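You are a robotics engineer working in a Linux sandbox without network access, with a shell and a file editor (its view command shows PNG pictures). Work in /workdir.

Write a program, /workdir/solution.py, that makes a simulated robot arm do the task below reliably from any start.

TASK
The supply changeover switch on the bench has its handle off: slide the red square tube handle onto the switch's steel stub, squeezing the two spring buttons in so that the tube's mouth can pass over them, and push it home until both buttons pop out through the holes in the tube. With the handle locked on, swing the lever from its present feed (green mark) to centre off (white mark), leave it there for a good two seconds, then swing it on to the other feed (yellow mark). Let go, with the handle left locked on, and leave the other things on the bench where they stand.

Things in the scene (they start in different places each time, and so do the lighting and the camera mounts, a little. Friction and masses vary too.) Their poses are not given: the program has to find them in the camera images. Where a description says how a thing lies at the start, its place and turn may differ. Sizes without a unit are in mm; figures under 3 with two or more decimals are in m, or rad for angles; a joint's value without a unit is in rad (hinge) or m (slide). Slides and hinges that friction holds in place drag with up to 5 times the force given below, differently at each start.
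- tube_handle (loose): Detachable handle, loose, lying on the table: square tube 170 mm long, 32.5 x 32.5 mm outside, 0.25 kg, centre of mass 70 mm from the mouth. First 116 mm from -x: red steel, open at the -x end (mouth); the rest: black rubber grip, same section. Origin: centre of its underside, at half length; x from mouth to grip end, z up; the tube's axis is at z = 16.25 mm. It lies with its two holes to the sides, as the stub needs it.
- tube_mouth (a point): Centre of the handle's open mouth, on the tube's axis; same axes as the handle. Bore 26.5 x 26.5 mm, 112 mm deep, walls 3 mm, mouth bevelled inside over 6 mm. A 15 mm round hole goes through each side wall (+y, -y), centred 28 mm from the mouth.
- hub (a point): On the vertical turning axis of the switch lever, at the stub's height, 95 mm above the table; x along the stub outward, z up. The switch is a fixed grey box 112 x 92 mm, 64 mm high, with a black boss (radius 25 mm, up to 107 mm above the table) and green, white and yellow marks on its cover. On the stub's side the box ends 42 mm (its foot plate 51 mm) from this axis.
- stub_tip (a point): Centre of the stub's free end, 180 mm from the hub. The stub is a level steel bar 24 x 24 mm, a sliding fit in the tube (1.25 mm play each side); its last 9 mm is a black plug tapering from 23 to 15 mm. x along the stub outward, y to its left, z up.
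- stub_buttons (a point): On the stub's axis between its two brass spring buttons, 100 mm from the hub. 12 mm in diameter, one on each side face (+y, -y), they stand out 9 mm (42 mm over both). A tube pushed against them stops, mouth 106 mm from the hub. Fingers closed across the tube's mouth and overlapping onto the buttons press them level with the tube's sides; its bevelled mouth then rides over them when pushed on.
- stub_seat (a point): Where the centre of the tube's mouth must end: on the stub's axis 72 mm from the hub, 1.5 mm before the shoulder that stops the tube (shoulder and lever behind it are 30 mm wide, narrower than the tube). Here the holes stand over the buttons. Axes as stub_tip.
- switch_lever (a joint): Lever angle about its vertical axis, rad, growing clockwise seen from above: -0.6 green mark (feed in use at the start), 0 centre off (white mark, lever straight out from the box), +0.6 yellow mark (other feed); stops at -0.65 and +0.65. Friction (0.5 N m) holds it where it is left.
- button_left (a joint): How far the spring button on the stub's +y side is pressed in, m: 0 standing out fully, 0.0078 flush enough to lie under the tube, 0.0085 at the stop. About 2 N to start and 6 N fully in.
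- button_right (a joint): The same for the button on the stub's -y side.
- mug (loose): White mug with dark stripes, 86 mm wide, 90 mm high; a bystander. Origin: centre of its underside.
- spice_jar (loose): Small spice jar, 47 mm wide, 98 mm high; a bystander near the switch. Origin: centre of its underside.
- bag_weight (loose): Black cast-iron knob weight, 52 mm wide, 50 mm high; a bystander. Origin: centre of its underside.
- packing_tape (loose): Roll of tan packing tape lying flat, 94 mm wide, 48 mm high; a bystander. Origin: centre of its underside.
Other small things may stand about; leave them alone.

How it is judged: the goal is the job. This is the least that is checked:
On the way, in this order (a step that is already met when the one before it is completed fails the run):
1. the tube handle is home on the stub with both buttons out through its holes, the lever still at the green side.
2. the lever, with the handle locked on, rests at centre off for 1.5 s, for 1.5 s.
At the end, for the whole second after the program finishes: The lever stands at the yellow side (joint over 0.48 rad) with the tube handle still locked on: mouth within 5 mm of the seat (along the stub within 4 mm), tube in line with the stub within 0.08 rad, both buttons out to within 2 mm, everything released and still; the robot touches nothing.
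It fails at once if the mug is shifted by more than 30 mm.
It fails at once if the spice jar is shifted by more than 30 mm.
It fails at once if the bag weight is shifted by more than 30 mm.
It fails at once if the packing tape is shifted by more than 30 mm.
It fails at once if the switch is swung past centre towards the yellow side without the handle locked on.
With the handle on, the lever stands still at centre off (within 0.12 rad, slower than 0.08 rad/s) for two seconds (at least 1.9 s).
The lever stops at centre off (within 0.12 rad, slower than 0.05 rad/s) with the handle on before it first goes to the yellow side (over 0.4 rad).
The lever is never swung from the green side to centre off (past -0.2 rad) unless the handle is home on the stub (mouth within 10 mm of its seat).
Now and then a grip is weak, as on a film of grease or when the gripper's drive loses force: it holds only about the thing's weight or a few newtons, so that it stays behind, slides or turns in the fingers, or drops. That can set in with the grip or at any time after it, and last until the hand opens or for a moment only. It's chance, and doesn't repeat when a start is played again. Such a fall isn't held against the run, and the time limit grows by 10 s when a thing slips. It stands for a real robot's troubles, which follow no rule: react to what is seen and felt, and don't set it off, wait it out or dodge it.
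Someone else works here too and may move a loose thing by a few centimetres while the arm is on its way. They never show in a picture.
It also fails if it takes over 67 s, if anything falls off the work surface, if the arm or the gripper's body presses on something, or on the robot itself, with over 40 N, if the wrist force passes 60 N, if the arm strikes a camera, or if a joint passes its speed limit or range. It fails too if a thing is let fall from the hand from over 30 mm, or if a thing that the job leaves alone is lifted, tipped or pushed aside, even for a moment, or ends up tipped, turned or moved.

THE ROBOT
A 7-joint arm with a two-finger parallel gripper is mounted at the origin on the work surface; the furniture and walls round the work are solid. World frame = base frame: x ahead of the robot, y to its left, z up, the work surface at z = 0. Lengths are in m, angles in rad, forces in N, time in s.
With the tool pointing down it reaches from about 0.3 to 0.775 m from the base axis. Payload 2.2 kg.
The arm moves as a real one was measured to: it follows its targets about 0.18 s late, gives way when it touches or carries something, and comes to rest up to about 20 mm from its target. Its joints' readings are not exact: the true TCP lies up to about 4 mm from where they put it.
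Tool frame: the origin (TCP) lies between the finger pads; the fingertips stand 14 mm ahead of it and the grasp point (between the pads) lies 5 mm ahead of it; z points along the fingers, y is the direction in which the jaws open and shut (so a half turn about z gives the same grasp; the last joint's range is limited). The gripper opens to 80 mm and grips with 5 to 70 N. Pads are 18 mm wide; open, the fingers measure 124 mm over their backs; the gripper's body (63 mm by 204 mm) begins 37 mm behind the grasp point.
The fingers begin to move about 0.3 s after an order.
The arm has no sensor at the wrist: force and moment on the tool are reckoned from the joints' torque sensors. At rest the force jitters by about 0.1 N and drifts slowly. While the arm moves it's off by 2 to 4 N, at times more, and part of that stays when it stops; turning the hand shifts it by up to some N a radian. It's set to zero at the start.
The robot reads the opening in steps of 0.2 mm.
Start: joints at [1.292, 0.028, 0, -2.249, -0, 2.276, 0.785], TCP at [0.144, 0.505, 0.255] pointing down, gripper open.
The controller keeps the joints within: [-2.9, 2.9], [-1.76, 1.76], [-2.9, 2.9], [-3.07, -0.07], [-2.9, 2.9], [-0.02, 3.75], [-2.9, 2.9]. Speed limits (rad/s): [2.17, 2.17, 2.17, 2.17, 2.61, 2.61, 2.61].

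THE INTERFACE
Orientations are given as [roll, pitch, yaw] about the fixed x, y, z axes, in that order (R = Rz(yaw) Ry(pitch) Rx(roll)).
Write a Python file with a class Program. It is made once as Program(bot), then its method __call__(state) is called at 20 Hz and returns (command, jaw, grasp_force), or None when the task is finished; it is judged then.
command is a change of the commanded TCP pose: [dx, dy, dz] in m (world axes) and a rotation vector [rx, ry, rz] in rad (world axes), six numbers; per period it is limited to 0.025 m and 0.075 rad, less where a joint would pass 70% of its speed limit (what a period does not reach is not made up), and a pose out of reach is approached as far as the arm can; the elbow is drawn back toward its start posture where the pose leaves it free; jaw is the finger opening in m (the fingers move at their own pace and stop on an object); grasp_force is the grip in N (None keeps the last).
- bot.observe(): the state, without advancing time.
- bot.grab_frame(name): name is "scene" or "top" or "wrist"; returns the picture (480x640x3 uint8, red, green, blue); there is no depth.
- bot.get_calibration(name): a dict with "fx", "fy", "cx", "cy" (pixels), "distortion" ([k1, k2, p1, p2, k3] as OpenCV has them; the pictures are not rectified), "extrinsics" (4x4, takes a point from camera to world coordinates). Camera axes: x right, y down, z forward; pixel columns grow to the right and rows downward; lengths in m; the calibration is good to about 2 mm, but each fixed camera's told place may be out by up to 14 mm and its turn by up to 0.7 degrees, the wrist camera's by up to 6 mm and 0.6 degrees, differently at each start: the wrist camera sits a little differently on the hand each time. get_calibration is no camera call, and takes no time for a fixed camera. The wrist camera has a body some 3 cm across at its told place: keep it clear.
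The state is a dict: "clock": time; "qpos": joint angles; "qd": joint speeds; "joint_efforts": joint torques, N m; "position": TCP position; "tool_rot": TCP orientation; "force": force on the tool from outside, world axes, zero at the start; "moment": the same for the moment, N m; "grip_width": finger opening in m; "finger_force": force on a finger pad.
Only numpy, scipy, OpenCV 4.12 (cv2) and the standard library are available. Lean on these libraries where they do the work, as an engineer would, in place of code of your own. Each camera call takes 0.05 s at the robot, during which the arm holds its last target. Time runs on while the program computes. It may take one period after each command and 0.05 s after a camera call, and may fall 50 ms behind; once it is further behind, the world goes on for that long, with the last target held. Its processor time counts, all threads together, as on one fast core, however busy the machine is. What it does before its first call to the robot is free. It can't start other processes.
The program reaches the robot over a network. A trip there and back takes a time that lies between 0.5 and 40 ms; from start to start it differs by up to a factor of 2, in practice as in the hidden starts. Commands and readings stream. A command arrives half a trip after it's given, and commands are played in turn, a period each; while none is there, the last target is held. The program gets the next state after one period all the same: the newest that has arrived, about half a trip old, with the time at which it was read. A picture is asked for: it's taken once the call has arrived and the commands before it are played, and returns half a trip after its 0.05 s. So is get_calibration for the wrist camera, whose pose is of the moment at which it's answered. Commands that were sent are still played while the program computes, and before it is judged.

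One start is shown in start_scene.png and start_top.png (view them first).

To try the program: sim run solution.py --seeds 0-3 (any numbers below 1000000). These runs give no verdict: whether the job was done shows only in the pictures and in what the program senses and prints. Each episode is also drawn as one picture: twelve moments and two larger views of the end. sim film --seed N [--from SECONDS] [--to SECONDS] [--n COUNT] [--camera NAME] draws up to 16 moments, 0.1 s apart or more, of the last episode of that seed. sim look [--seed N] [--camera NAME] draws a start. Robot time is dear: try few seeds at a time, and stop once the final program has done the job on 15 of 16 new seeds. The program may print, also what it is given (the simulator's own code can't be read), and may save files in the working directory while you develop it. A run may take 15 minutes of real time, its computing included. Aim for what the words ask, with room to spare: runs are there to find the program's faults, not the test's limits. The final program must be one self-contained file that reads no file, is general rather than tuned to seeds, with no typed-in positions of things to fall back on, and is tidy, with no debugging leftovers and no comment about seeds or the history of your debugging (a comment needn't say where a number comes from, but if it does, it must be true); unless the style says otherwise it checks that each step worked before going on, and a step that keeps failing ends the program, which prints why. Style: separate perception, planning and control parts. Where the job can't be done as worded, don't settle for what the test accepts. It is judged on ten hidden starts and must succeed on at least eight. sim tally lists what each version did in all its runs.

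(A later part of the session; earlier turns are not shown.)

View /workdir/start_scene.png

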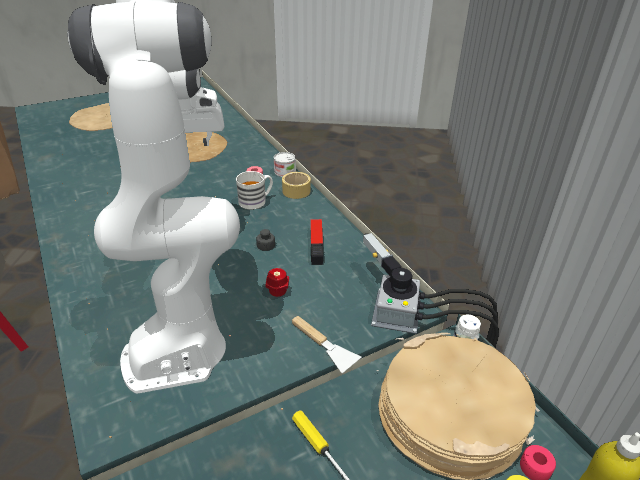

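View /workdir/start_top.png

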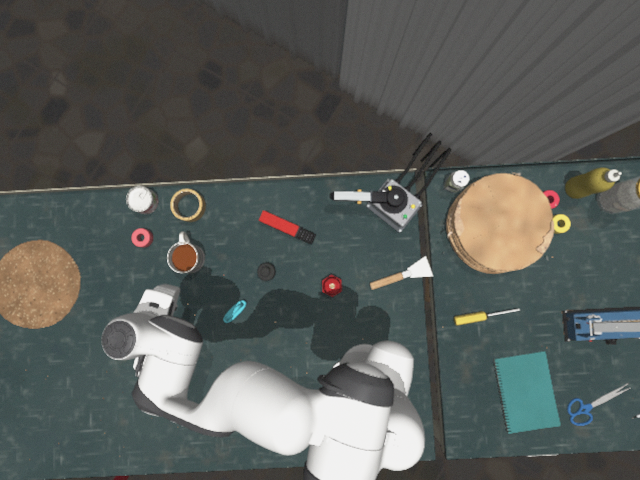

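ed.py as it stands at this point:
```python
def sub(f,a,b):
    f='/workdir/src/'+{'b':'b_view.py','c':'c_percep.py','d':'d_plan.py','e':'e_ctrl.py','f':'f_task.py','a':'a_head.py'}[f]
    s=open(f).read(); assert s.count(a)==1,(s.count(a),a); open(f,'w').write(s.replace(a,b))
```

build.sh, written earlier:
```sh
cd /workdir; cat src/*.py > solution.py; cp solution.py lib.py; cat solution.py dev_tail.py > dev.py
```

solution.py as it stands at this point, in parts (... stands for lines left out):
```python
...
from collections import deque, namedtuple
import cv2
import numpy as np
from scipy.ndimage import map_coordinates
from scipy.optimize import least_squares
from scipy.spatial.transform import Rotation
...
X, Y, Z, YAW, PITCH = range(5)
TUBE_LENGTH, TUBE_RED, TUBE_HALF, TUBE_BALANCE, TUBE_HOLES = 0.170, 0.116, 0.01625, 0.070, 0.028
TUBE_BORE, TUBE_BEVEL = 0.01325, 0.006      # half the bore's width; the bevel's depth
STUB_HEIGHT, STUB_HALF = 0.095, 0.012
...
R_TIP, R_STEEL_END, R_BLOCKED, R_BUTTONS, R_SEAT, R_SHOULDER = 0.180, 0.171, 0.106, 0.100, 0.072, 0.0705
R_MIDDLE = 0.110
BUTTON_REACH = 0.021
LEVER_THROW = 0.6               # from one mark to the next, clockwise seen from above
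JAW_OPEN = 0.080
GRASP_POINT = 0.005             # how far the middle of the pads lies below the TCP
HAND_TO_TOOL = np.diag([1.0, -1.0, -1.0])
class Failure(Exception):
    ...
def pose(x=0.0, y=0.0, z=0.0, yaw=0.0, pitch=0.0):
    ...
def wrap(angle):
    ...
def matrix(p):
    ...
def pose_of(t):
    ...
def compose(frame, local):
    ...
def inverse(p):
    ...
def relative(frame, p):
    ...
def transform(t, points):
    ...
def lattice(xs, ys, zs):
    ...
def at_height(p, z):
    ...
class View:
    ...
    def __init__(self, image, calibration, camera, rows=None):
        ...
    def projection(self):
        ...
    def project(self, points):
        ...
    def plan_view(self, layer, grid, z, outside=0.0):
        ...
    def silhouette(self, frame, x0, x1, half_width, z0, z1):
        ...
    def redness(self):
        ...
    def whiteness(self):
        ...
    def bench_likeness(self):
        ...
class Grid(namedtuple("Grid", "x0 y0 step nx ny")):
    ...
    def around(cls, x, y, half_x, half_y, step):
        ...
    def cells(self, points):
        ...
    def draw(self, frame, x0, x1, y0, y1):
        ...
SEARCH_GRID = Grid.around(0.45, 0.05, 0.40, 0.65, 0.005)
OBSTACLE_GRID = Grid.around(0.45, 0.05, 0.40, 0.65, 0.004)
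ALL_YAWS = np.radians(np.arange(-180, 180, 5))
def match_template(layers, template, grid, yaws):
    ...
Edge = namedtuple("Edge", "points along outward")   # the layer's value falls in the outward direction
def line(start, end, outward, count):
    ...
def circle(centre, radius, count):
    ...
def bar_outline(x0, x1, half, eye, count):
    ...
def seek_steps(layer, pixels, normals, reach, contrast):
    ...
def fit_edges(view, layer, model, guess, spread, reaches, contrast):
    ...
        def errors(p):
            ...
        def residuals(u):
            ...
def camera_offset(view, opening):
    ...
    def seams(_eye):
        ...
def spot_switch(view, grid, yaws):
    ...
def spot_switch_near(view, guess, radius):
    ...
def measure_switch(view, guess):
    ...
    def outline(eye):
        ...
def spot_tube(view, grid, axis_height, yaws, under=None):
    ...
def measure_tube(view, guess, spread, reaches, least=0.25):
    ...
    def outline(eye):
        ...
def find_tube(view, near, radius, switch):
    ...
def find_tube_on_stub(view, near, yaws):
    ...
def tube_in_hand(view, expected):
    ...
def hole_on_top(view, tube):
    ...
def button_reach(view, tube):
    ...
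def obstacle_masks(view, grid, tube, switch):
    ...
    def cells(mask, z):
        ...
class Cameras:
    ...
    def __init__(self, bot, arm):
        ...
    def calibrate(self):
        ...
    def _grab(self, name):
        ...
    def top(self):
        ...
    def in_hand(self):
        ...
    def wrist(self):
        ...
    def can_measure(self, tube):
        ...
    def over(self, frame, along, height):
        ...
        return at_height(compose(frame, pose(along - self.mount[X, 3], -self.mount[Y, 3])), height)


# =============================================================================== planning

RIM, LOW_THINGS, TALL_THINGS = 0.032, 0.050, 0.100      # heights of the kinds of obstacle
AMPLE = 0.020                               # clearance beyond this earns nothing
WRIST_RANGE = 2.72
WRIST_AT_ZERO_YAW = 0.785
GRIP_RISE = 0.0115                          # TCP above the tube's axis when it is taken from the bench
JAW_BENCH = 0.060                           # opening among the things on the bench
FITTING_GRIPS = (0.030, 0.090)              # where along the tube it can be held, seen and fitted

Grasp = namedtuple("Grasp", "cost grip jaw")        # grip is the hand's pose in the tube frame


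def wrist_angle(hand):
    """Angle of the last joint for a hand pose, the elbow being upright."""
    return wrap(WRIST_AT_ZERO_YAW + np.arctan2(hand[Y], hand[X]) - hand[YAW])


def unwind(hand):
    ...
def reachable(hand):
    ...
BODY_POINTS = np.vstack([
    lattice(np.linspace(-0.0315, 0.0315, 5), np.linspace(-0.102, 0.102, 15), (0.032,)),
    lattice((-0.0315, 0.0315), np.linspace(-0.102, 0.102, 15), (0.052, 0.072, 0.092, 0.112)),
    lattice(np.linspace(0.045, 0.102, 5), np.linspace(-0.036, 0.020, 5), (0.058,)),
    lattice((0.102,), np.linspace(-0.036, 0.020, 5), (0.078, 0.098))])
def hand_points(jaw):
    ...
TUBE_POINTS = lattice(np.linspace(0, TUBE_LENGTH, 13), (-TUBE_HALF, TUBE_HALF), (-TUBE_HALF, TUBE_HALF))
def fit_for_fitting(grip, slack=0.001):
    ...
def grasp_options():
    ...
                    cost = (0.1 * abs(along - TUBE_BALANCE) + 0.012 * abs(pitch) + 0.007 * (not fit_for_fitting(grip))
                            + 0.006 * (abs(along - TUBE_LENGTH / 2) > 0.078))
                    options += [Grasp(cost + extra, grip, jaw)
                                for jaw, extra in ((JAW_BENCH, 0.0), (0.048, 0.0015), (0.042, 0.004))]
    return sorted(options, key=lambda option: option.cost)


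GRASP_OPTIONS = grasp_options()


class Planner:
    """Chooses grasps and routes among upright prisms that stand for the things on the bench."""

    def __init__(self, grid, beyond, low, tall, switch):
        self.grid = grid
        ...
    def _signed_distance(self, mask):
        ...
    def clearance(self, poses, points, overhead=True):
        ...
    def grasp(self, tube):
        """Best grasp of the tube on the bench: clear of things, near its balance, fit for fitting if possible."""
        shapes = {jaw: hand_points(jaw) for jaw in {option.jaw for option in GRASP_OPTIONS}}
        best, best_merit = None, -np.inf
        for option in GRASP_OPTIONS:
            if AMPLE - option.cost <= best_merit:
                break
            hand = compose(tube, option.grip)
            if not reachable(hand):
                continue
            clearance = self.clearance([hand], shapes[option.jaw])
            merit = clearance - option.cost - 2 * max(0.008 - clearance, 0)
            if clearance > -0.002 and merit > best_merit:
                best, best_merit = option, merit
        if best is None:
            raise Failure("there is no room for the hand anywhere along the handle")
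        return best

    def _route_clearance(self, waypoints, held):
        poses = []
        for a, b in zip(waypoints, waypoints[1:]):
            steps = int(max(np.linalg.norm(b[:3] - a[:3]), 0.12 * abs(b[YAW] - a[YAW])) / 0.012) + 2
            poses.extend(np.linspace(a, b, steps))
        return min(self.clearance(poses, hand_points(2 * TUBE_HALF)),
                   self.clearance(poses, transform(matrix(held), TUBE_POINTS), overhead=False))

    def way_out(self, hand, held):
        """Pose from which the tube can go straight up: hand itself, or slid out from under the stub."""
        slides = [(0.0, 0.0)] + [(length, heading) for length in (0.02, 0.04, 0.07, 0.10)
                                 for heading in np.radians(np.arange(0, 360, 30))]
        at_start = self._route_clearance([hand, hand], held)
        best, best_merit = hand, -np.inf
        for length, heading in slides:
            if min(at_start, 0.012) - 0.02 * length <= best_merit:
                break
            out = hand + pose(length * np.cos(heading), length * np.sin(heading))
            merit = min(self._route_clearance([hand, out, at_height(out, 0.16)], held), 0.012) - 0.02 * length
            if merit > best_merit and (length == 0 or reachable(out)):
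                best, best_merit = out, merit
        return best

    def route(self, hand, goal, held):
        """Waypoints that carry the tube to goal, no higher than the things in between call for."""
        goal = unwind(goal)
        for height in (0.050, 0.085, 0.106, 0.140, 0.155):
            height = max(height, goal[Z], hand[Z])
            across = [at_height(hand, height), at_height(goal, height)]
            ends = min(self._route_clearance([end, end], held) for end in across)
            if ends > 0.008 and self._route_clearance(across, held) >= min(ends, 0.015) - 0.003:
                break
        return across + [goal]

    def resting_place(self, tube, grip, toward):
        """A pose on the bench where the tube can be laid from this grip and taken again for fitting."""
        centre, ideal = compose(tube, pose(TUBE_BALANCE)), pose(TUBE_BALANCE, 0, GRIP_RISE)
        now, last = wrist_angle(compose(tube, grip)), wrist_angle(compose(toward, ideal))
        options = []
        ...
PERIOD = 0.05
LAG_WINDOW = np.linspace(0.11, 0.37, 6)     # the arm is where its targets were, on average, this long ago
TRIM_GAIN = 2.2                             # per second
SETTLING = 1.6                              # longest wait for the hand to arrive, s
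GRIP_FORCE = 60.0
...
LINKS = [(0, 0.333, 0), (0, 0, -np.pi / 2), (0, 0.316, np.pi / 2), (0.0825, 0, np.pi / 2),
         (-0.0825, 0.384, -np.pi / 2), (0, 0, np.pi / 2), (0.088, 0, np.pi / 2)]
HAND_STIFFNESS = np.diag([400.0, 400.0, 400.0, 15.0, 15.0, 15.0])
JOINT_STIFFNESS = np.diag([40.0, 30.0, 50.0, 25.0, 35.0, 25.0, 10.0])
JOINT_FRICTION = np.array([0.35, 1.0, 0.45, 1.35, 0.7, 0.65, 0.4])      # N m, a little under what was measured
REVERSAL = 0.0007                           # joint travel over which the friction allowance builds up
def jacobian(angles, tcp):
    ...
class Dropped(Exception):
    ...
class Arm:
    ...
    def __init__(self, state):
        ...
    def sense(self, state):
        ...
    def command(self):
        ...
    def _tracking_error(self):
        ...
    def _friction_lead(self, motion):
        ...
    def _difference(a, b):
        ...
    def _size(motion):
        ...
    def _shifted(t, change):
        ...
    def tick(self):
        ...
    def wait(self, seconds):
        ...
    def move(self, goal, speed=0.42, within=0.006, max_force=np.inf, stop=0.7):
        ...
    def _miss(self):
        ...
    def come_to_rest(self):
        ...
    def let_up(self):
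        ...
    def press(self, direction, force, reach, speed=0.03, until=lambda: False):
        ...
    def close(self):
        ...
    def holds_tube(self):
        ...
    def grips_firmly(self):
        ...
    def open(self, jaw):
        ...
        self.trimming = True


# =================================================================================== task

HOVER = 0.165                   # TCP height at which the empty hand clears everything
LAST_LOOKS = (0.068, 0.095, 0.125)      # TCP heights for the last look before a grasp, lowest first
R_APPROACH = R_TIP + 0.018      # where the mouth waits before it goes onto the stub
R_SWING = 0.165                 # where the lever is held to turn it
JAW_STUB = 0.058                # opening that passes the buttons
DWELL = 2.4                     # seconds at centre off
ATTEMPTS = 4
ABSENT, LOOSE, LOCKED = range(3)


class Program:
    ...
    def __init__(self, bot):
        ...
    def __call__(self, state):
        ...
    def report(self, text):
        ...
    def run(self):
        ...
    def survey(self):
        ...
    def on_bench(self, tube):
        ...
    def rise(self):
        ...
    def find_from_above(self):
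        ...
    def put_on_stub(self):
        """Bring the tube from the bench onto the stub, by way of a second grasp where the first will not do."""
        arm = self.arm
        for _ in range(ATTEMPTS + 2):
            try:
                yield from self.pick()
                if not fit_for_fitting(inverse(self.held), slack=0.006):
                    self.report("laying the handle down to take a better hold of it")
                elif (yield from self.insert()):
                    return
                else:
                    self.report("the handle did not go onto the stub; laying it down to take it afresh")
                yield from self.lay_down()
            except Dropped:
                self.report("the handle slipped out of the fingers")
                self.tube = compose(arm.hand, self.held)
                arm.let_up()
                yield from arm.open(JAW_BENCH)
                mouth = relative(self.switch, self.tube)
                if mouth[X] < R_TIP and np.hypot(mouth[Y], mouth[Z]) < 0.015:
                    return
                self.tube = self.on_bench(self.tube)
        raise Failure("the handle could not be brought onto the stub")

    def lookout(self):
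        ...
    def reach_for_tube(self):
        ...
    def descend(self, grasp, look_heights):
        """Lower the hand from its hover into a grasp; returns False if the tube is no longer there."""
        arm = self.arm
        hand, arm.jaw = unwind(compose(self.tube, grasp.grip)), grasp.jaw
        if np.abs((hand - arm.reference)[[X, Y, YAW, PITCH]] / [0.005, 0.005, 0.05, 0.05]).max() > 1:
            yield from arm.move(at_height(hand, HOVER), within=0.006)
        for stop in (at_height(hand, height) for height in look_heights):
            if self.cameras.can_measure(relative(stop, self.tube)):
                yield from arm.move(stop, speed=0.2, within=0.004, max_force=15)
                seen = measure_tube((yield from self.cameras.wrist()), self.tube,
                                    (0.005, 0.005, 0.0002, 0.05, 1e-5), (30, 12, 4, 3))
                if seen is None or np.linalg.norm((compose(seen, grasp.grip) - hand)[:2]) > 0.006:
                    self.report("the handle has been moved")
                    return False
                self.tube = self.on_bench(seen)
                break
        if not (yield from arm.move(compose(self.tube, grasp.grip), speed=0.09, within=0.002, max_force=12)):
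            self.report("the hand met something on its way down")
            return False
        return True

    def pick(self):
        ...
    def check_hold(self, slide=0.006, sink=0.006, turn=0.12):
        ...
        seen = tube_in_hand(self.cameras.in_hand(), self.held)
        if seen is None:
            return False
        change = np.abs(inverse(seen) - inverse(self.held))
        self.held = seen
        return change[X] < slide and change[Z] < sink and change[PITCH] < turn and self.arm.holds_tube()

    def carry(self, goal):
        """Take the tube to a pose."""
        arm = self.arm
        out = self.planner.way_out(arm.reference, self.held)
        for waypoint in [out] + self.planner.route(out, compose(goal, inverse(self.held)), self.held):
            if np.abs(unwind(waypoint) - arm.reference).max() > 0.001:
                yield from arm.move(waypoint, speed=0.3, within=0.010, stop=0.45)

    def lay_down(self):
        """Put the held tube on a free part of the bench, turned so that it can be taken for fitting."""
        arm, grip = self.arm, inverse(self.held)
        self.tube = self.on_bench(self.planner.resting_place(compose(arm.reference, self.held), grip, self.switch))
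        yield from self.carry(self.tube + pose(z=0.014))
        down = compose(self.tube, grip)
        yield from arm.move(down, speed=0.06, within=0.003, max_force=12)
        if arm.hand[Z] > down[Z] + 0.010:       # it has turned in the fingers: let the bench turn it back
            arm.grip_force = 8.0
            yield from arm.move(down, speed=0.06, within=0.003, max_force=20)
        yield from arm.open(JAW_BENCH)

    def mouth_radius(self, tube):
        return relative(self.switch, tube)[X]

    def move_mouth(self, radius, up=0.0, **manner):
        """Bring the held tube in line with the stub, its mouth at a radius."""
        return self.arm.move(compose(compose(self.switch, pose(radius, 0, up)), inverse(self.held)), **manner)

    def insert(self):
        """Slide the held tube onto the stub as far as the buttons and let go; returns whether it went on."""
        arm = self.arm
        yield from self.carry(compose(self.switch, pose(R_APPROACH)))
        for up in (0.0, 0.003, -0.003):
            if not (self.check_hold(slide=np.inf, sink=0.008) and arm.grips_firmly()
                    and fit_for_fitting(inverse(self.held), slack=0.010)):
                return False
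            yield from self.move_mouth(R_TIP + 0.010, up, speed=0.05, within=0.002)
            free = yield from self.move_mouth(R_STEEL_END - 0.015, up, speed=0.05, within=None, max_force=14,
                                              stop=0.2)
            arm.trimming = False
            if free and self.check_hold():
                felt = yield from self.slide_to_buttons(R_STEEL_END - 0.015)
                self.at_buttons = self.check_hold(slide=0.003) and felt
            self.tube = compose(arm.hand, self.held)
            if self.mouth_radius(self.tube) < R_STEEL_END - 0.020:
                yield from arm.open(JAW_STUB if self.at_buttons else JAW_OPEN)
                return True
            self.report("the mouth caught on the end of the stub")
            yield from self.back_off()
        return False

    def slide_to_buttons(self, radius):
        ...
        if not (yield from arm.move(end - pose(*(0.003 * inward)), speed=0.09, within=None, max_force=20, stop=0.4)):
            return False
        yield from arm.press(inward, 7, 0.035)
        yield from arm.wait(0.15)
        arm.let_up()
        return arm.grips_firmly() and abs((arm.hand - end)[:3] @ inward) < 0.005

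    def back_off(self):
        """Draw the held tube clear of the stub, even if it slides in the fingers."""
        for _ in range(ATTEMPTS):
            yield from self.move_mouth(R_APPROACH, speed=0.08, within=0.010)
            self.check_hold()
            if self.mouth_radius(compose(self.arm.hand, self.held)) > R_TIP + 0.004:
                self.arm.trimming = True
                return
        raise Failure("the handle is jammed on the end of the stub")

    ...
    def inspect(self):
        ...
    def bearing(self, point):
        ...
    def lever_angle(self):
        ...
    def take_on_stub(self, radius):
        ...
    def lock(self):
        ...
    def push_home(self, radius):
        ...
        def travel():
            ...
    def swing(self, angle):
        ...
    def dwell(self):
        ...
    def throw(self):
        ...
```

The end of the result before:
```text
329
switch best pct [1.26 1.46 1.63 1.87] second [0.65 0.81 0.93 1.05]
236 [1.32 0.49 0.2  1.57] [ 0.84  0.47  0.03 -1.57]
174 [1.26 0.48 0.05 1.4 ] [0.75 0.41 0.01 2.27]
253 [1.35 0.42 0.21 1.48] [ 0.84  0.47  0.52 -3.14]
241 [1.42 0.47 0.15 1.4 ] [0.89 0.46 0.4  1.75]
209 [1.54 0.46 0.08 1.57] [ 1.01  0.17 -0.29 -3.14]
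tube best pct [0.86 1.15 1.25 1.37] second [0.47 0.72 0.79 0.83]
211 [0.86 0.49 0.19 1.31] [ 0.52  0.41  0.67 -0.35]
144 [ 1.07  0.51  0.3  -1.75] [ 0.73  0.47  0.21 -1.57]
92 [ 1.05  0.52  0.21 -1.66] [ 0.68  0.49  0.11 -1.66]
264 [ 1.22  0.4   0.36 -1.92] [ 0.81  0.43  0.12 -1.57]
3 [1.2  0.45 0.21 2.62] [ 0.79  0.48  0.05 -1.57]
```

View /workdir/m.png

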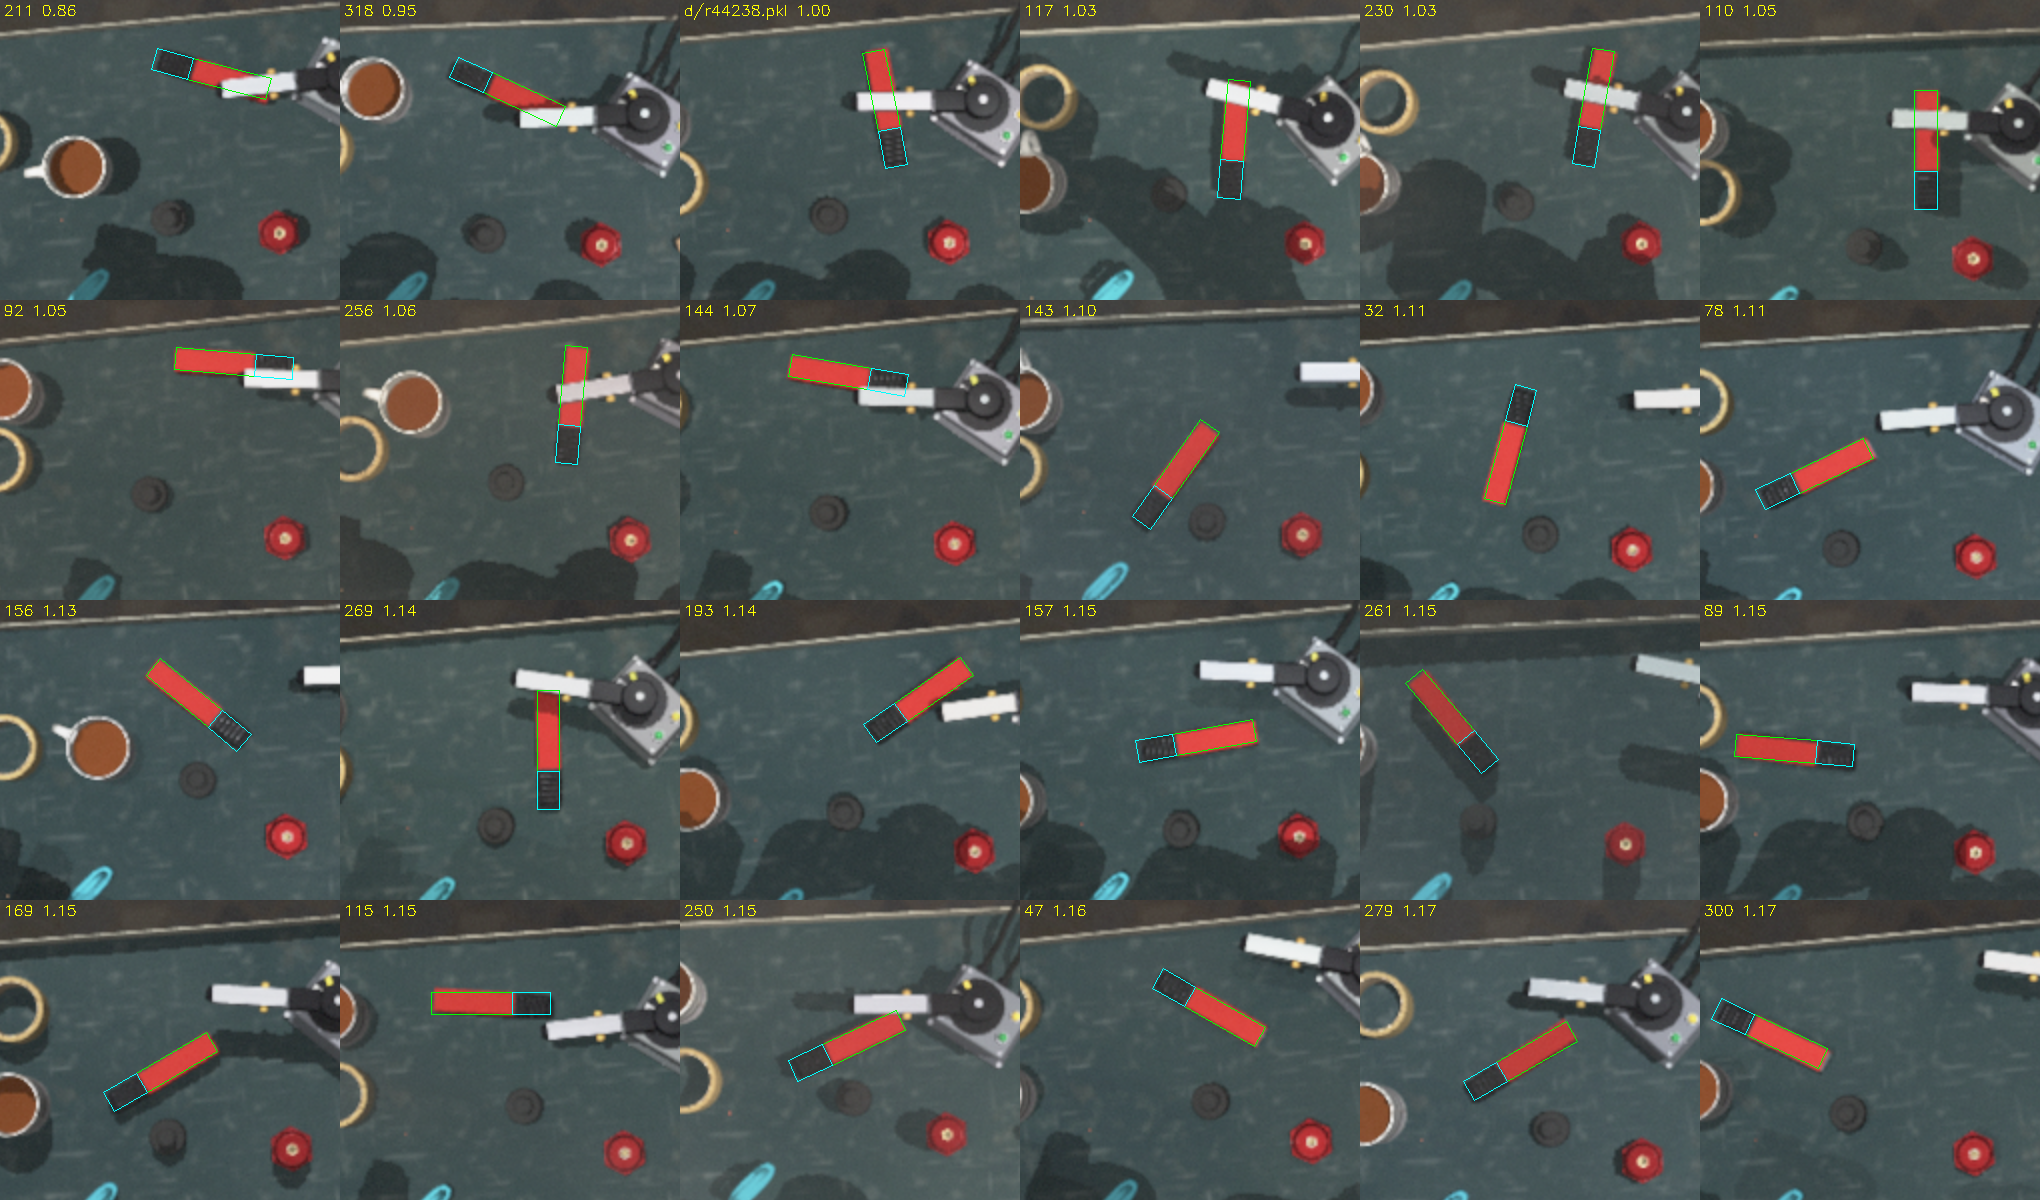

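```bash
cd /workdir && cat > c2.py <<'E'
import lib,pickle,sys,time
from lib import *
from multiprocessing import Pool
np.set_printoptions(precision=3,suppress=True,linewidth=200)
T=pickle.load(open('d/tops.pkl','rb'));C=pickle.load(open('d/cache2.pkl','rb'))
def go(t):
    n,rgb,k,cam=t;out=[]
    v=View.__new__(View);v.k=k;v.camera=cam;v.rgb=rgb.astype(np.float32)
    sw,tb=C[n];P=Planner(OBSTACLE_GRID,*obstacle_masks(v,OBSTACLE_GRID,tb,sw),sw);rng=np.random.default_rng(len(str(n))+int(tb[0]*1e4))
    for j in range(3):
        a=rng.uniform(0,6.28); t=tb+(j>0)*pose(.028*np.cos(a),.028*np.sin(a),0,rng.normal()*.15)
        if j and P.clearance([t],TUBE_POINTS,False)<.004: continue
        try:
            g=P.grasp(t);held=inverse(g.grip);h=unwind(compose(t,g.grip));cg=P.clearance([h],hand_points(g.jaw));h=h+pose(z=.016)
            t0=time.process_time();o=P.way_out(h,held);dt=time.process_time()-t0
            cw=P._route_clearance([h,o,at_height(o,.16)],held)
            fit=fit_for_fitting(g.grip)
            goal=compose(sw,pose(R_APPROACH)) if fit else P.resting_place(compose(h,held),g.grip,sw)+pose(z=.014)
            r=P.route(o,compose(goal,g.grip),held);cr=P._route_clearance([o]+r,held)
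            out.append((n,j,cg,cw,cr,np.linalg.norm((o-h)[:2]),fit,dt,g.grip))
        except Failure as e: print(n,j,e)
    return out
if __name__=='__main__':
    with Pool(4) as p: O=sum(p.map(go,T),[])
    A=np.array([o[2:8] for o in O],float);print(len(O),(A[:,:3]<.004).mean(0),(A[:,3]>0).mean(),A[:,4].mean(),A[:,5].max())
    for o in O:
        if min(o[2:5])<.004 or o[0]=='d/r44238.pkl': print(o[0],o[1],np.array(o[2:6])*1e3,o[6],o[8])
E
python3 c2.py
```

```text
11 1 there is no room for the hand anywhere along the handle
194 0 there is no room for the hand anywhere along the handle
194 2 there is no room for the hand anywhere along the handle
241 0 there is no room for the hand anywhere along the handle
241 1 there is no room for the hand anywhere along the handle
241 2 there is no free place on the bench to lay the handle down
d/r82590.pkl 1 there is no room for the hand anywhere along the handle
d/r82593.pkl 1 there is no room for the hand anywhere along the handle
211 2 there is no free place on the bench to lay the handle down
935 [0.004 0.009 0.013] 0.08128342245989305 0.6631016042780749 0.0654482660000002
17 1 [0.339 3.793 3.793 0.   ] False [ 0.11   0.     0.012  0.    -0.25 ]
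56 1 [1.594 9.342 9.342 0.   ] True [0.07  0.    0.011 0.    0.   ]
117 1 [ 7.313 -1.977 -1.977 40.   ] False [0.165 0.    0.011 0.    0.   ]
117 2 [  1.575   2.6     4.552 100.   ] False [0.165 0.    0.011 0.    0.   ]
144 1 [-0.5    1.093  1.093  0.   ] False [0.05  0.    0.011 3.142 0.   ]
160 1 [  8.071   9.567 -20.595   0.   ] True [0.06  0.    0.011 0.    0.   ]
170 0 [ 4.158  4.158 -7.442  0.   ] True [0.08  0.    0.011 0.    0.   ]
170 1 [ 5.637  5.637 -7.442  0.   ] True [0.04  0.    0.011 0.    0.   ]
170 2 [12.906 12.906 -7.442  0.   ] True [0.03  0.    0.011 0.    0.   ]
230 2 [ 7.869  0.763  0.763 70.   ] False [ 0.03   0.     0.013  0.    -0.5  ]
256 0 [19.5   -1.158 -1.158 70.   ] False [0.15  0.    0.011 0.    0.   ]
256 1 [19.5    2.179  2.179 20.   ] False [0.13  0.    0.011 0.    0.   ]
256 2 [12.847  2.85   2.85  40.   ] False [0.01  0.    0.011 3.142 0.   ]
262 1 [ 15.982   4.323 -10.097   0.   ] True [0.05  0.    0.011 0.    0.   ]
d/r44238.pkl 0 [ 18.837  18.837  14.5   100.   ] False [0.01  0.    0.011 3.142 0.   ]
d/r44238.pkl 1 [  7.869  17.638  17.764 100.   ] False [ 0.01   0.     0.013  0.    -0.5  ]
d/r44238.pkl 2 [17.885 17.885 14.5   70.   ] False [0.01  0.    0.011 3.142 0.   ]
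```

```bash
cd /workdir && cat > c3.py <<'E'
from lib import *
import pickle,sys
T={t[0]:t for t in pickle.load(open('d/tops.pkl','rb'))};C=pickle.load(open('d/cache2.pkl','rb'))
tiles=[]
for n in map(int,sys.argv[1:]):
    _,rgb,k,cam=T[n];v=View.__new__(View);v.k=k;v.camera=cam;v.rgb=rgb.astype(np.float32)
    sw,tube=C[n];M=obstacle_masks(v,OBSTACLE_GRID,tube,sw)
    im=np.dstack([m*255 for m in M]).astype(np.uint8)
    im[OBSTACLE_GRID.draw(tube,0,.17,-.016,.016)>.5]=(255,0,255);im[OBSTACLE_GRID.draw(sw,-.05,.18,-.012,.012)>.5]=(255,255,0)
    a=cv2.resize(np.rot90(im[130:320,40:150])[:,::-1].copy(),(520,300),interpolation=0);b=cv2.resize(rgb[165:315,130:390,::-1],None,fx=2,fy=2)
    cv2.putText(b,str(n),(3,15),0,.5,(0,255,255));tiles.append(np.hstack([a,b]))
cv2.imwrite('m.png',np.vstack([np.hstack(tiles[i:i+2]) for i in range(0,len(tiles),2)]))
E
python3 c3.py 194 241 160 170 262 256 117 211
```

View /workdir/m.png

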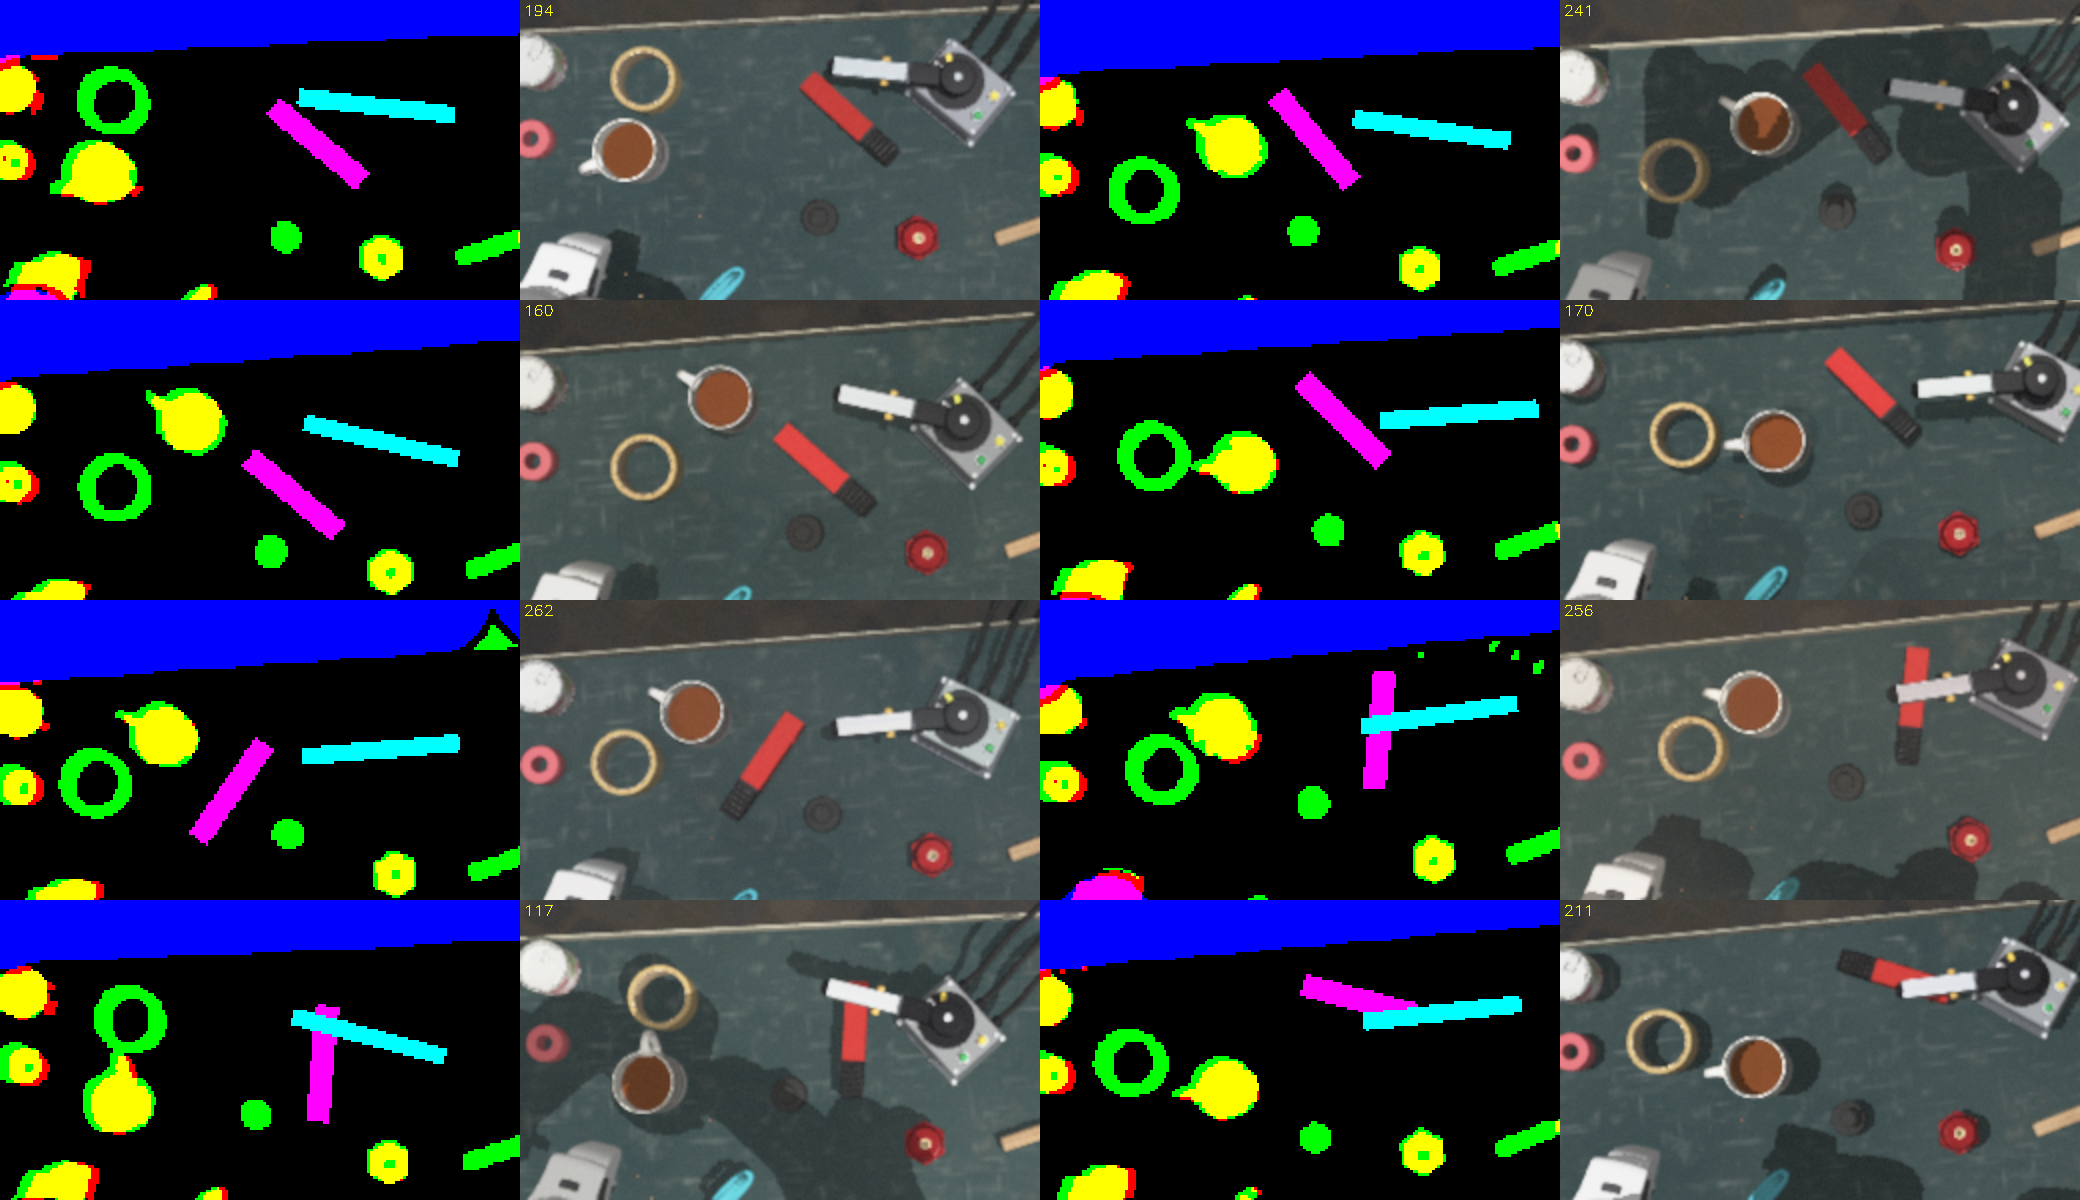

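```bash
cd /workdir && cat > c4.py <<'E'
from lib import *
import pickle,sys,traceback
np.set_printoptions(precision=3,suppress=True,linewidth=200)
T={t[0]:t for t in pickle.load(open('d/tops.pkl','rb'))};C=pickle.load(open('d/cache2.pkl','rb'))
for n,J in ((160,1),(262,1),(211,2),(241,2)):
    _,rgb,k,cam=T[n];v=View.__new__(View);v.k=k;v.camera=cam;v.rgb=rgb.astype(np.float32)
    sw,tb=C[n];P=Planner(OBSTACLE_GRID,*obstacle_masks(v,OBSTACLE_GRID,tb,sw),sw);rng=np.random.default_rng(len(str(n))+int(tb[0]*1e4))
    for j in range(J+1):
        a=rng.uniform(0,6.28); t=tb+(j>0)*pose(.028*np.cos(a),.028*np.sin(a),0,rng.normal()*.15)
    g=P.grasp(t);held=inverse(g.grip);h=unwind(compose(t,g.grip))+pose(z=.016);o=P.way_out(h,held);print(n,g,h,o)
    if fit_for_fitting(g.grip):
        r=[o]+P.route(o,compose(compose(sw,pose(R_APPROACH)),g.grip),held);print(np.array(r),[P._route_clearance([a,b],held) for a,b in zip(r,r[1:])])
    else:
        tube=compose(h,held);print(tube,held, compose(tube,g.grip), compose(pose(.5,.3,TUBE_HALF,1),g.grip))
E
python3 c4.py
```

```text
160 Grasp(cost=np.float64(0.0010000000000000002), grip=array([0.06 , 0.   , 0.011, 0.   , 0.   ]), jaw=0.06) [0.35  0.259 0.044 3.763 0.   ] [0.35  0.259 0.044 3.763 0.   ]
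[[ 0.35   0.259  0.044  3.763  0.   ]
 [ 0.35   0.259  0.155  3.763  0.   ]
 [ 0.487  0.309  0.155  1.335 -0.   ]
 [ 0.487  0.309  0.106  1.335 -0.   ]] [np.float64(0.009567302651703358), 0.02, np.float64(-0.020595397800207138)]
262 Grasp(cost=np.float64(0.0020000000000000005), grip=array([0.05 , 0.   , 0.011, 0.   , 0.   ]), jaw=0.06) [0.374 0.283 0.044 2.846 0.   ] [0.374 0.283 0.044 2.846 0.   ]
[[ 0.374  0.283  0.044  2.846  0.   ]
 [ 0.374  0.283  0.155  2.846  0.   ]
 [ 0.413  0.304  0.155  1.658 -0.   ]
 [ 0.413  0.304  0.106  1.658 -0.   ]] [np.float64(0.00432292465120554), 0.02, np.float64(-0.010097443126142025)]
211 Grasp(cost=np.float64(0.015000000000000003), grip=array([0.15 , 0.   , 0.011, 0.   , 0.   ]), jaw=0.06) [0.511 0.259 0.044 1.498 0.   ] [0.531 0.293 0.044 1.498 0.   ]
[ 0.5    0.109  0.032  1.498 -0.   ] [-0.15   0.    -0.011  0.    -0.   ] [ 0.511  0.259  0.044  1.498 -0.   ] [ 0.581  0.426  0.028  1.    -0.   ]
241 Grasp(cost=np.float64(0.019), grip=array([0.16 , 0.   , 0.012, 0.   , 0.25 ]), jaw=0.06) [0.389 0.255 0.044 3.565 0.25 ] [0.389 0.255 0.044 3.565 0.25 ]
[ 0.535  0.321  0.032 -2.719 -0.   ] [-0.152  0.    -0.051  0.    -0.25 ] [ 0.389  0.255  0.044 -2.719  0.25 ] [0.586 0.435 0.028 1.    0.25 ]
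```

```bash
cd /workdir && cat > c5.py <<'E'
from lib import *
import pickle,sys
from multiprocessing import Pool
np.set_printoptions(precision=0,suppress=True,linewidth=200)
T=pickle.load(open('d/tops.pkl','rb'));C=pickle.load(open('d/cache2.pkl','rb'))
def go(t):
    n,rgb,k,cam=t;v=View.__new__(View);v.k=k;v.camera=cam;v.rgb=rgb.astype(np.float32)
    sw,tb=C[n];P=Planner(OBSTACLE_GRID,*obstacle_masks(v,OBSTACLE_GRID,tb,sw),sw);P.prisms=P.prisms[2:3]
    sweep=P.clearance([compose(compose(sw,pose(yaw=-a)),pose(R_SEAT)) for a in np.linspace(0,1.25,30)],TUBE_POINTS,False)
    return n,np.array([P.clearance([compose(sw,pose(r))],TUBE_POINTS,False) for r in (R_APPROACH,.18,.16,.14,.12,.1)]+[sweep])*1e3
with Pool(4) as p: O=p.map(go,T)
for n,c in sorted(O,key=lambda o:o[1].min())[:16]: print(n,c)
E
python3 c5.py
```

```text
256 [-25. -11.   3.  16.  20.  20.  20.]
160 [-21. -19. -18.  -8.  10.  20.  20.]
262 [-10.  -0.   7.  20.  20.  20.  20.]
170 [-7.  2. 15. 20. 20. 20. 20.]
318 [-7. -6.  7. 20. 20. 20. 20.]
120 [16. 16. 16. 16. 16. 16. -3.]
119 [20. 20. 20. 20. 20. 20. -2.]
136 [ 1. 15. 20. 20. 20. 20. 20.]
174 [20. 20. 20. 20. 20. 20.  6.]
241 [ 8.  8. 11. 20. 20. 20. 20.]
10 [20. 20. 20. 20. 20. 20. 13.]
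286 [20. 20. 20. 20. 20. 20. 16.]
203 [20. 20. 20. 20. 20. 20. 16.]
250 [18. 20. 20. 20. 20. 20. 20.]
195 [19. 20. 20. 20. 20. 20. 20.]
68 [19. 20. 20. 20. 20. 20. 20.]
```

```bash
cd /workdir && python3 - <<'E'
from ed import sub
s=open('src/d_plan.py').read()
a=s.index('    def way_out('); b=s.index('    def route(')
s=s[:a]+'''    def way_out(self, hand, held):
        """Pose from which the tube can go straight up: hand itself, or slid out from under the stub."""
        at_start = min(self._route_clearance([hand, hand], held), 0.012)
        best, best_merit, room = hand, -np.inf, -np.inf
        for cost, shift in WAYS_OUT:
            if at_start - cost <= best_merit:
                break
            out = hand + shift
            if cost == 0 or reachable(out):
                clearance = min(self._route_clearance([hand, out, at_height(out, 0.16)], held), 0.012)
                if clearance - cost > best_merit:
                    best, best_merit, room = out, clearance - cost, clearance
        if room < GRAZING:
            raise Failure("there is no way to lift the handle out from where it lies")
        return best

    def approach_pitch(self, switch):
        """Pitch at which the tube goes onto the stub: level, or tail up where a tall thing stands under it."""
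        def room(radius):
            return self.clearance([compose(switch, pose(radius))], TUBE_POINTS[TUBE_POINTS[:, X] > 0.08], False)

        if room(R_LEVEL) < GRAZING:
            raise Failure("something tall stands in line with the stub, where the handle has to be")
        return 0.0 if min(room(R_APPROACH), room(R_TIP), room(R_ENTERED)) > 0.008 else TAIL_UP

'''+s[b:]
s=s.replace('''GRASP_OPTIONS = grasp_options()
''','''def ways_out():
    """Changes of the hand's pose that may free the tube, with their costs, cheapest first."""
    ways = [(0.0, pose())]
    for length, heading, turn in lattice((0.02, 0.04, 0.07, 0.10), np.radians(np.arange(0, 360, 30)), (0, -0.5, 0.5)):
        ways += [(0.02 * length + 0.003 * abs(turn) + 0.05 * rise,
                  pose(length * np.cos(heading), length * np.sin(heading), rise, turn)) for rise in (0.0, 0.02)]
    return sorted(ways, key=lambda way: way[0])


GRASP_OPTIONS, WAYS_OUT = grasp_options(), ways_out()
''')
s=s.replace("clearance > -0.002 and merit","clearance > GRAZING and merit")
s=s.replace('''WRIST_RANGE =''','''GRAZING = -0.002                            # the least clearance accepted; the prisms are a little oversize
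WRIST_RANGE =''',1)
s=s.replace('''
Grasp = namedtuple''','''TAIL_UP = -0.14                             # pitch that the tube's play allows while it is only just on the stub
# Where the mouth waits before the stub, where it is safely on, and where a raised tail has come level.
R_APPROACH, R_ENTERED, R_LEVEL = R_TIP + 0.018, R_STEEL_END - 0.015, R_STEEL_END - 0.027

Grasp = namedtuple''',1)
open('src/d_plan.py','w').write(s)
sub('f','R_APPROACH = R_TIP + 0.018      # where the mouth waits before it goes onto the stub\n','')
s=open('src/f_task.py').read()
a=s.index('    def carry('); b=s.index('    def lay_down(')
s=s[:a]+'''    def carry(self, goal):
        """Take the tube to a pose; if it meets something, go back and try once more, higher up."""
        arm = self.arm
        for lowest in (0.0, 0.155):
            out = self.planner.way_out(arm.reference, self.held)
            for waypoint in [out] + self.planner.route(out, compose(goal, inverse(self.held)), self.held, lowest):
                start, speed = arm.reference.copy(), 0.15 if waypoint is out else 0.3
                if np.abs(unwind(waypoint) - start).max() < 0.001:
                    continue
                if not (yield from arm.move(waypoint, speed, within=0.010, max_force=18, stop=0.45)):
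                    self.report("the hand or the handle met something on the way")
                    yield from arm.move(start, speed=0.15, within=0.010, max_force=30)
                    break
            else:
                return
        raise Failure("the way is blocked")

'''+s[b:]
open('src/f_task.py','w').write(s)
sub('d','''    def route(self, hand, goal, held):
        """Waypoints that carry the tube to goal, no higher than the things in between call for."""''','''    def route(self, hand, goal, held, lowest):
        """Waypoints that carry the tube to goal, no higher than lowest and the things in between call for."""''')
sub('d','max(height, goal[Z], hand[Z])','max(height, goal[Z], hand[Z], lowest)')
sub('f','''    def move_mouth(self, radius, up=0.0, **manner):
        """Bring the held tube in line with the stub, its mouth at a radius."""
        return self.arm.move(compose(compose(self.switch, pose(radius, 0, up)), inverse(self.held)), **manner)
''','''    def before_stub(self, radius, pitch, up=0.0):
        """Pose of the tube with its mouth at a radius; it is pitched about a point just inside the mouth."""
        return compose(self.switch, pose(radius, 0, up + 0.010 * pitch, 0, pitch))

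    def move_held(self, tube, **manner):
        return self.arm.move(compose(tube, inverse(self.held)), **manner)
''')
sub('f','''        arm = self.arm
        yield from self.carry(compose(self.switch, pose(R_APPROACH)))''','''        arm, pitch = self.arm, self.planner.approach_pitch(self.switch)
        yield from self.carry(self.before_stub(R_APPROACH, pitch))''')
sub('f','''            yield from self.move_mouth(R_TIP + 0.010, up, speed=0.05, within=0.002)
            free = yield from self.move_mouth(R_STEEL_END - 0.015, up, speed=0.05, within=None, max_force=14,
                                              stop=0.2)
            arm.trimming = False
            if free and self.check_hold():
                felt = yield from self.slide_to_buttons(R_STEEL_END - 0.015)''','''            yield from self.move_held(self.before_stub(R_TIP + 0.010, pitch, up), speed=0.05, within=0.002)
            gently, radius = dict(speed=0.05, within=None, max_force=14, stop=0.2), R_ENTERED
            free = yield from self.move_held(self.before_stub(radius, pitch, up), **gently)
            arm.trimming = False
            if free and pitch:
                radius = R_LEVEL
                yield from arm.wait(0.3)
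                free = yield from self.move_held(self.before_stub(radius, 0.0, up), **gently)
            if free and self.check_hold():
                felt = yield from self.slide_to_buttons(radius)''')
sub('f','yield from self.back_off()','yield from self.back_off(pitch)')
sub('f','def back_off(self):','def back_off(self, pitch):')
sub('f','yield from self.move_mouth(R_APPROACH, speed=0.08, within=0.010)','yield from self.move_held(self.before_stub(R_APPROACH, pitch), speed=0.08, within=0.010)')
E
sh build.sh; awk 'length>120' solution.py; python3 -m pyflakes solution.py; grep -n move_mouth solution.py
sed -i 's/r=P.route(o,compose(goal,g.grip),held)/r=P.route(o,compose(goal,g.grip),held,0)/' c2.py; python3 c2.py
sed -i 's/compose(pose(.5,.3,TUBE_HALF,1),g.grip))/P.resting_place(tube,g.grip,sw))/; s/((160,1),(262,1),/(/' c4.py; python3 c4.py 2>&1 | tail; python3 c3.py 119 120 174 318
```

View /workdir/m.png

```text
11 1 there is no room for the hand anywhere along the handle
194 0 there is no room for the hand anywhere along the handle
194 2 there is no room for the hand anywhere along the handle
241 0 there is no room for the hand anywhere along the handle
241 1 there is no room for the hand anywhere along the handle
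241 2 there is no free place on the bench to lay the handle down
211 2 there is no free place on the bench to lay the handle down
d/r82590.pkl 1 there is no room for the hand anywhere along the handle
d/r82593.pkl 1 there is no room for the hand anywhere along the handle
935 [0.004 0.005 0.01 ] 0.08128342245989305 0.6631016042780749 0.3610806050000006
17 1 [0.339 3.793 3.793 0.   ] False [ 0.11   0.     0.012  0.    -0.25 ]
56 1 [1.594 9.342 9.342 0.   ] True [0.07  0.    0.011 0.    0.   ]
117 2 [  1.575   2.6     4.552 100.   ] False [0.165 0.    0.011 0.    0.   ]
144 1 [-0.5    1.093  1.093  0.   ] False [0.05  0.    0.011 3.142 0.   ]
160 1 [  8.071   9.567 -20.595   0.   ] True [0.06  0.    0.011 0.    0.   ]
170 0 [ 4.158  4.158 -7.442  0.   ] True [0.08  0.    0.011 0.    0.   ]
170 1 [ 5.637  5.637 -7.442  0.   ] True [0.04  0.    0.011 0.    0.   ]
170 2 [12.906 12.906 -7.442  0.   ] True [0.03  0.    0.011 0.    0.   ]
230 2 [ 7.869  0.763  0.763 70.   ] False [ 0.03   0.     0.013  0.    -0.5  ]
256 2 [12.847  2.85   2.85  40.   ] False [0.01  0.    0.011 3.142 0.   ]
262 1 [ 15.982   4.323 -10.097   0.   ] True [0.05  0.    0.011 0.    0.   ]
d/r44238.pkl 0 [ 18.837  18.837  14.5   100.   ] False [0.01  0.    0.011 3.142 0.   ]
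d/r44238.pkl 1 [  7.869  17.638  17.764 100.   ] False [ 0.01   0.     0.013  0.    -0.5  ]
d/r44238.pkl 2 [17.885 17.885 14.5   70.   ] False [0.01  0.    0.011 3.142 0.   ]
211 Grasp(cost=np.float64(0.015000000000000003), grip=array([0.15 , 0.   , 0.011, 0.   , 0.   ]), jaw=0.06) [0.511 0.259 0.044 1.498 0.   ] [0.531 0.293 0.044 1.498 0.   ]
Traceback (most recent call last):
  File "/workdir/c4.py", line 14, in <module>
    tube=compose(h,held);print(tube,held, compose(tube,g.grip), P.resting_place(tube,g.grip,sw))
                                                                ~~~~~~~~~~~~~~~^^^^^^^^^^^^^^^^
  File "/workdir/lib.py", line 700, in resting_place
    raise Failure("there is no free place on the bench to lay the handle down")
lib.Failure: there is no free place on the bench to lay the handle down
```

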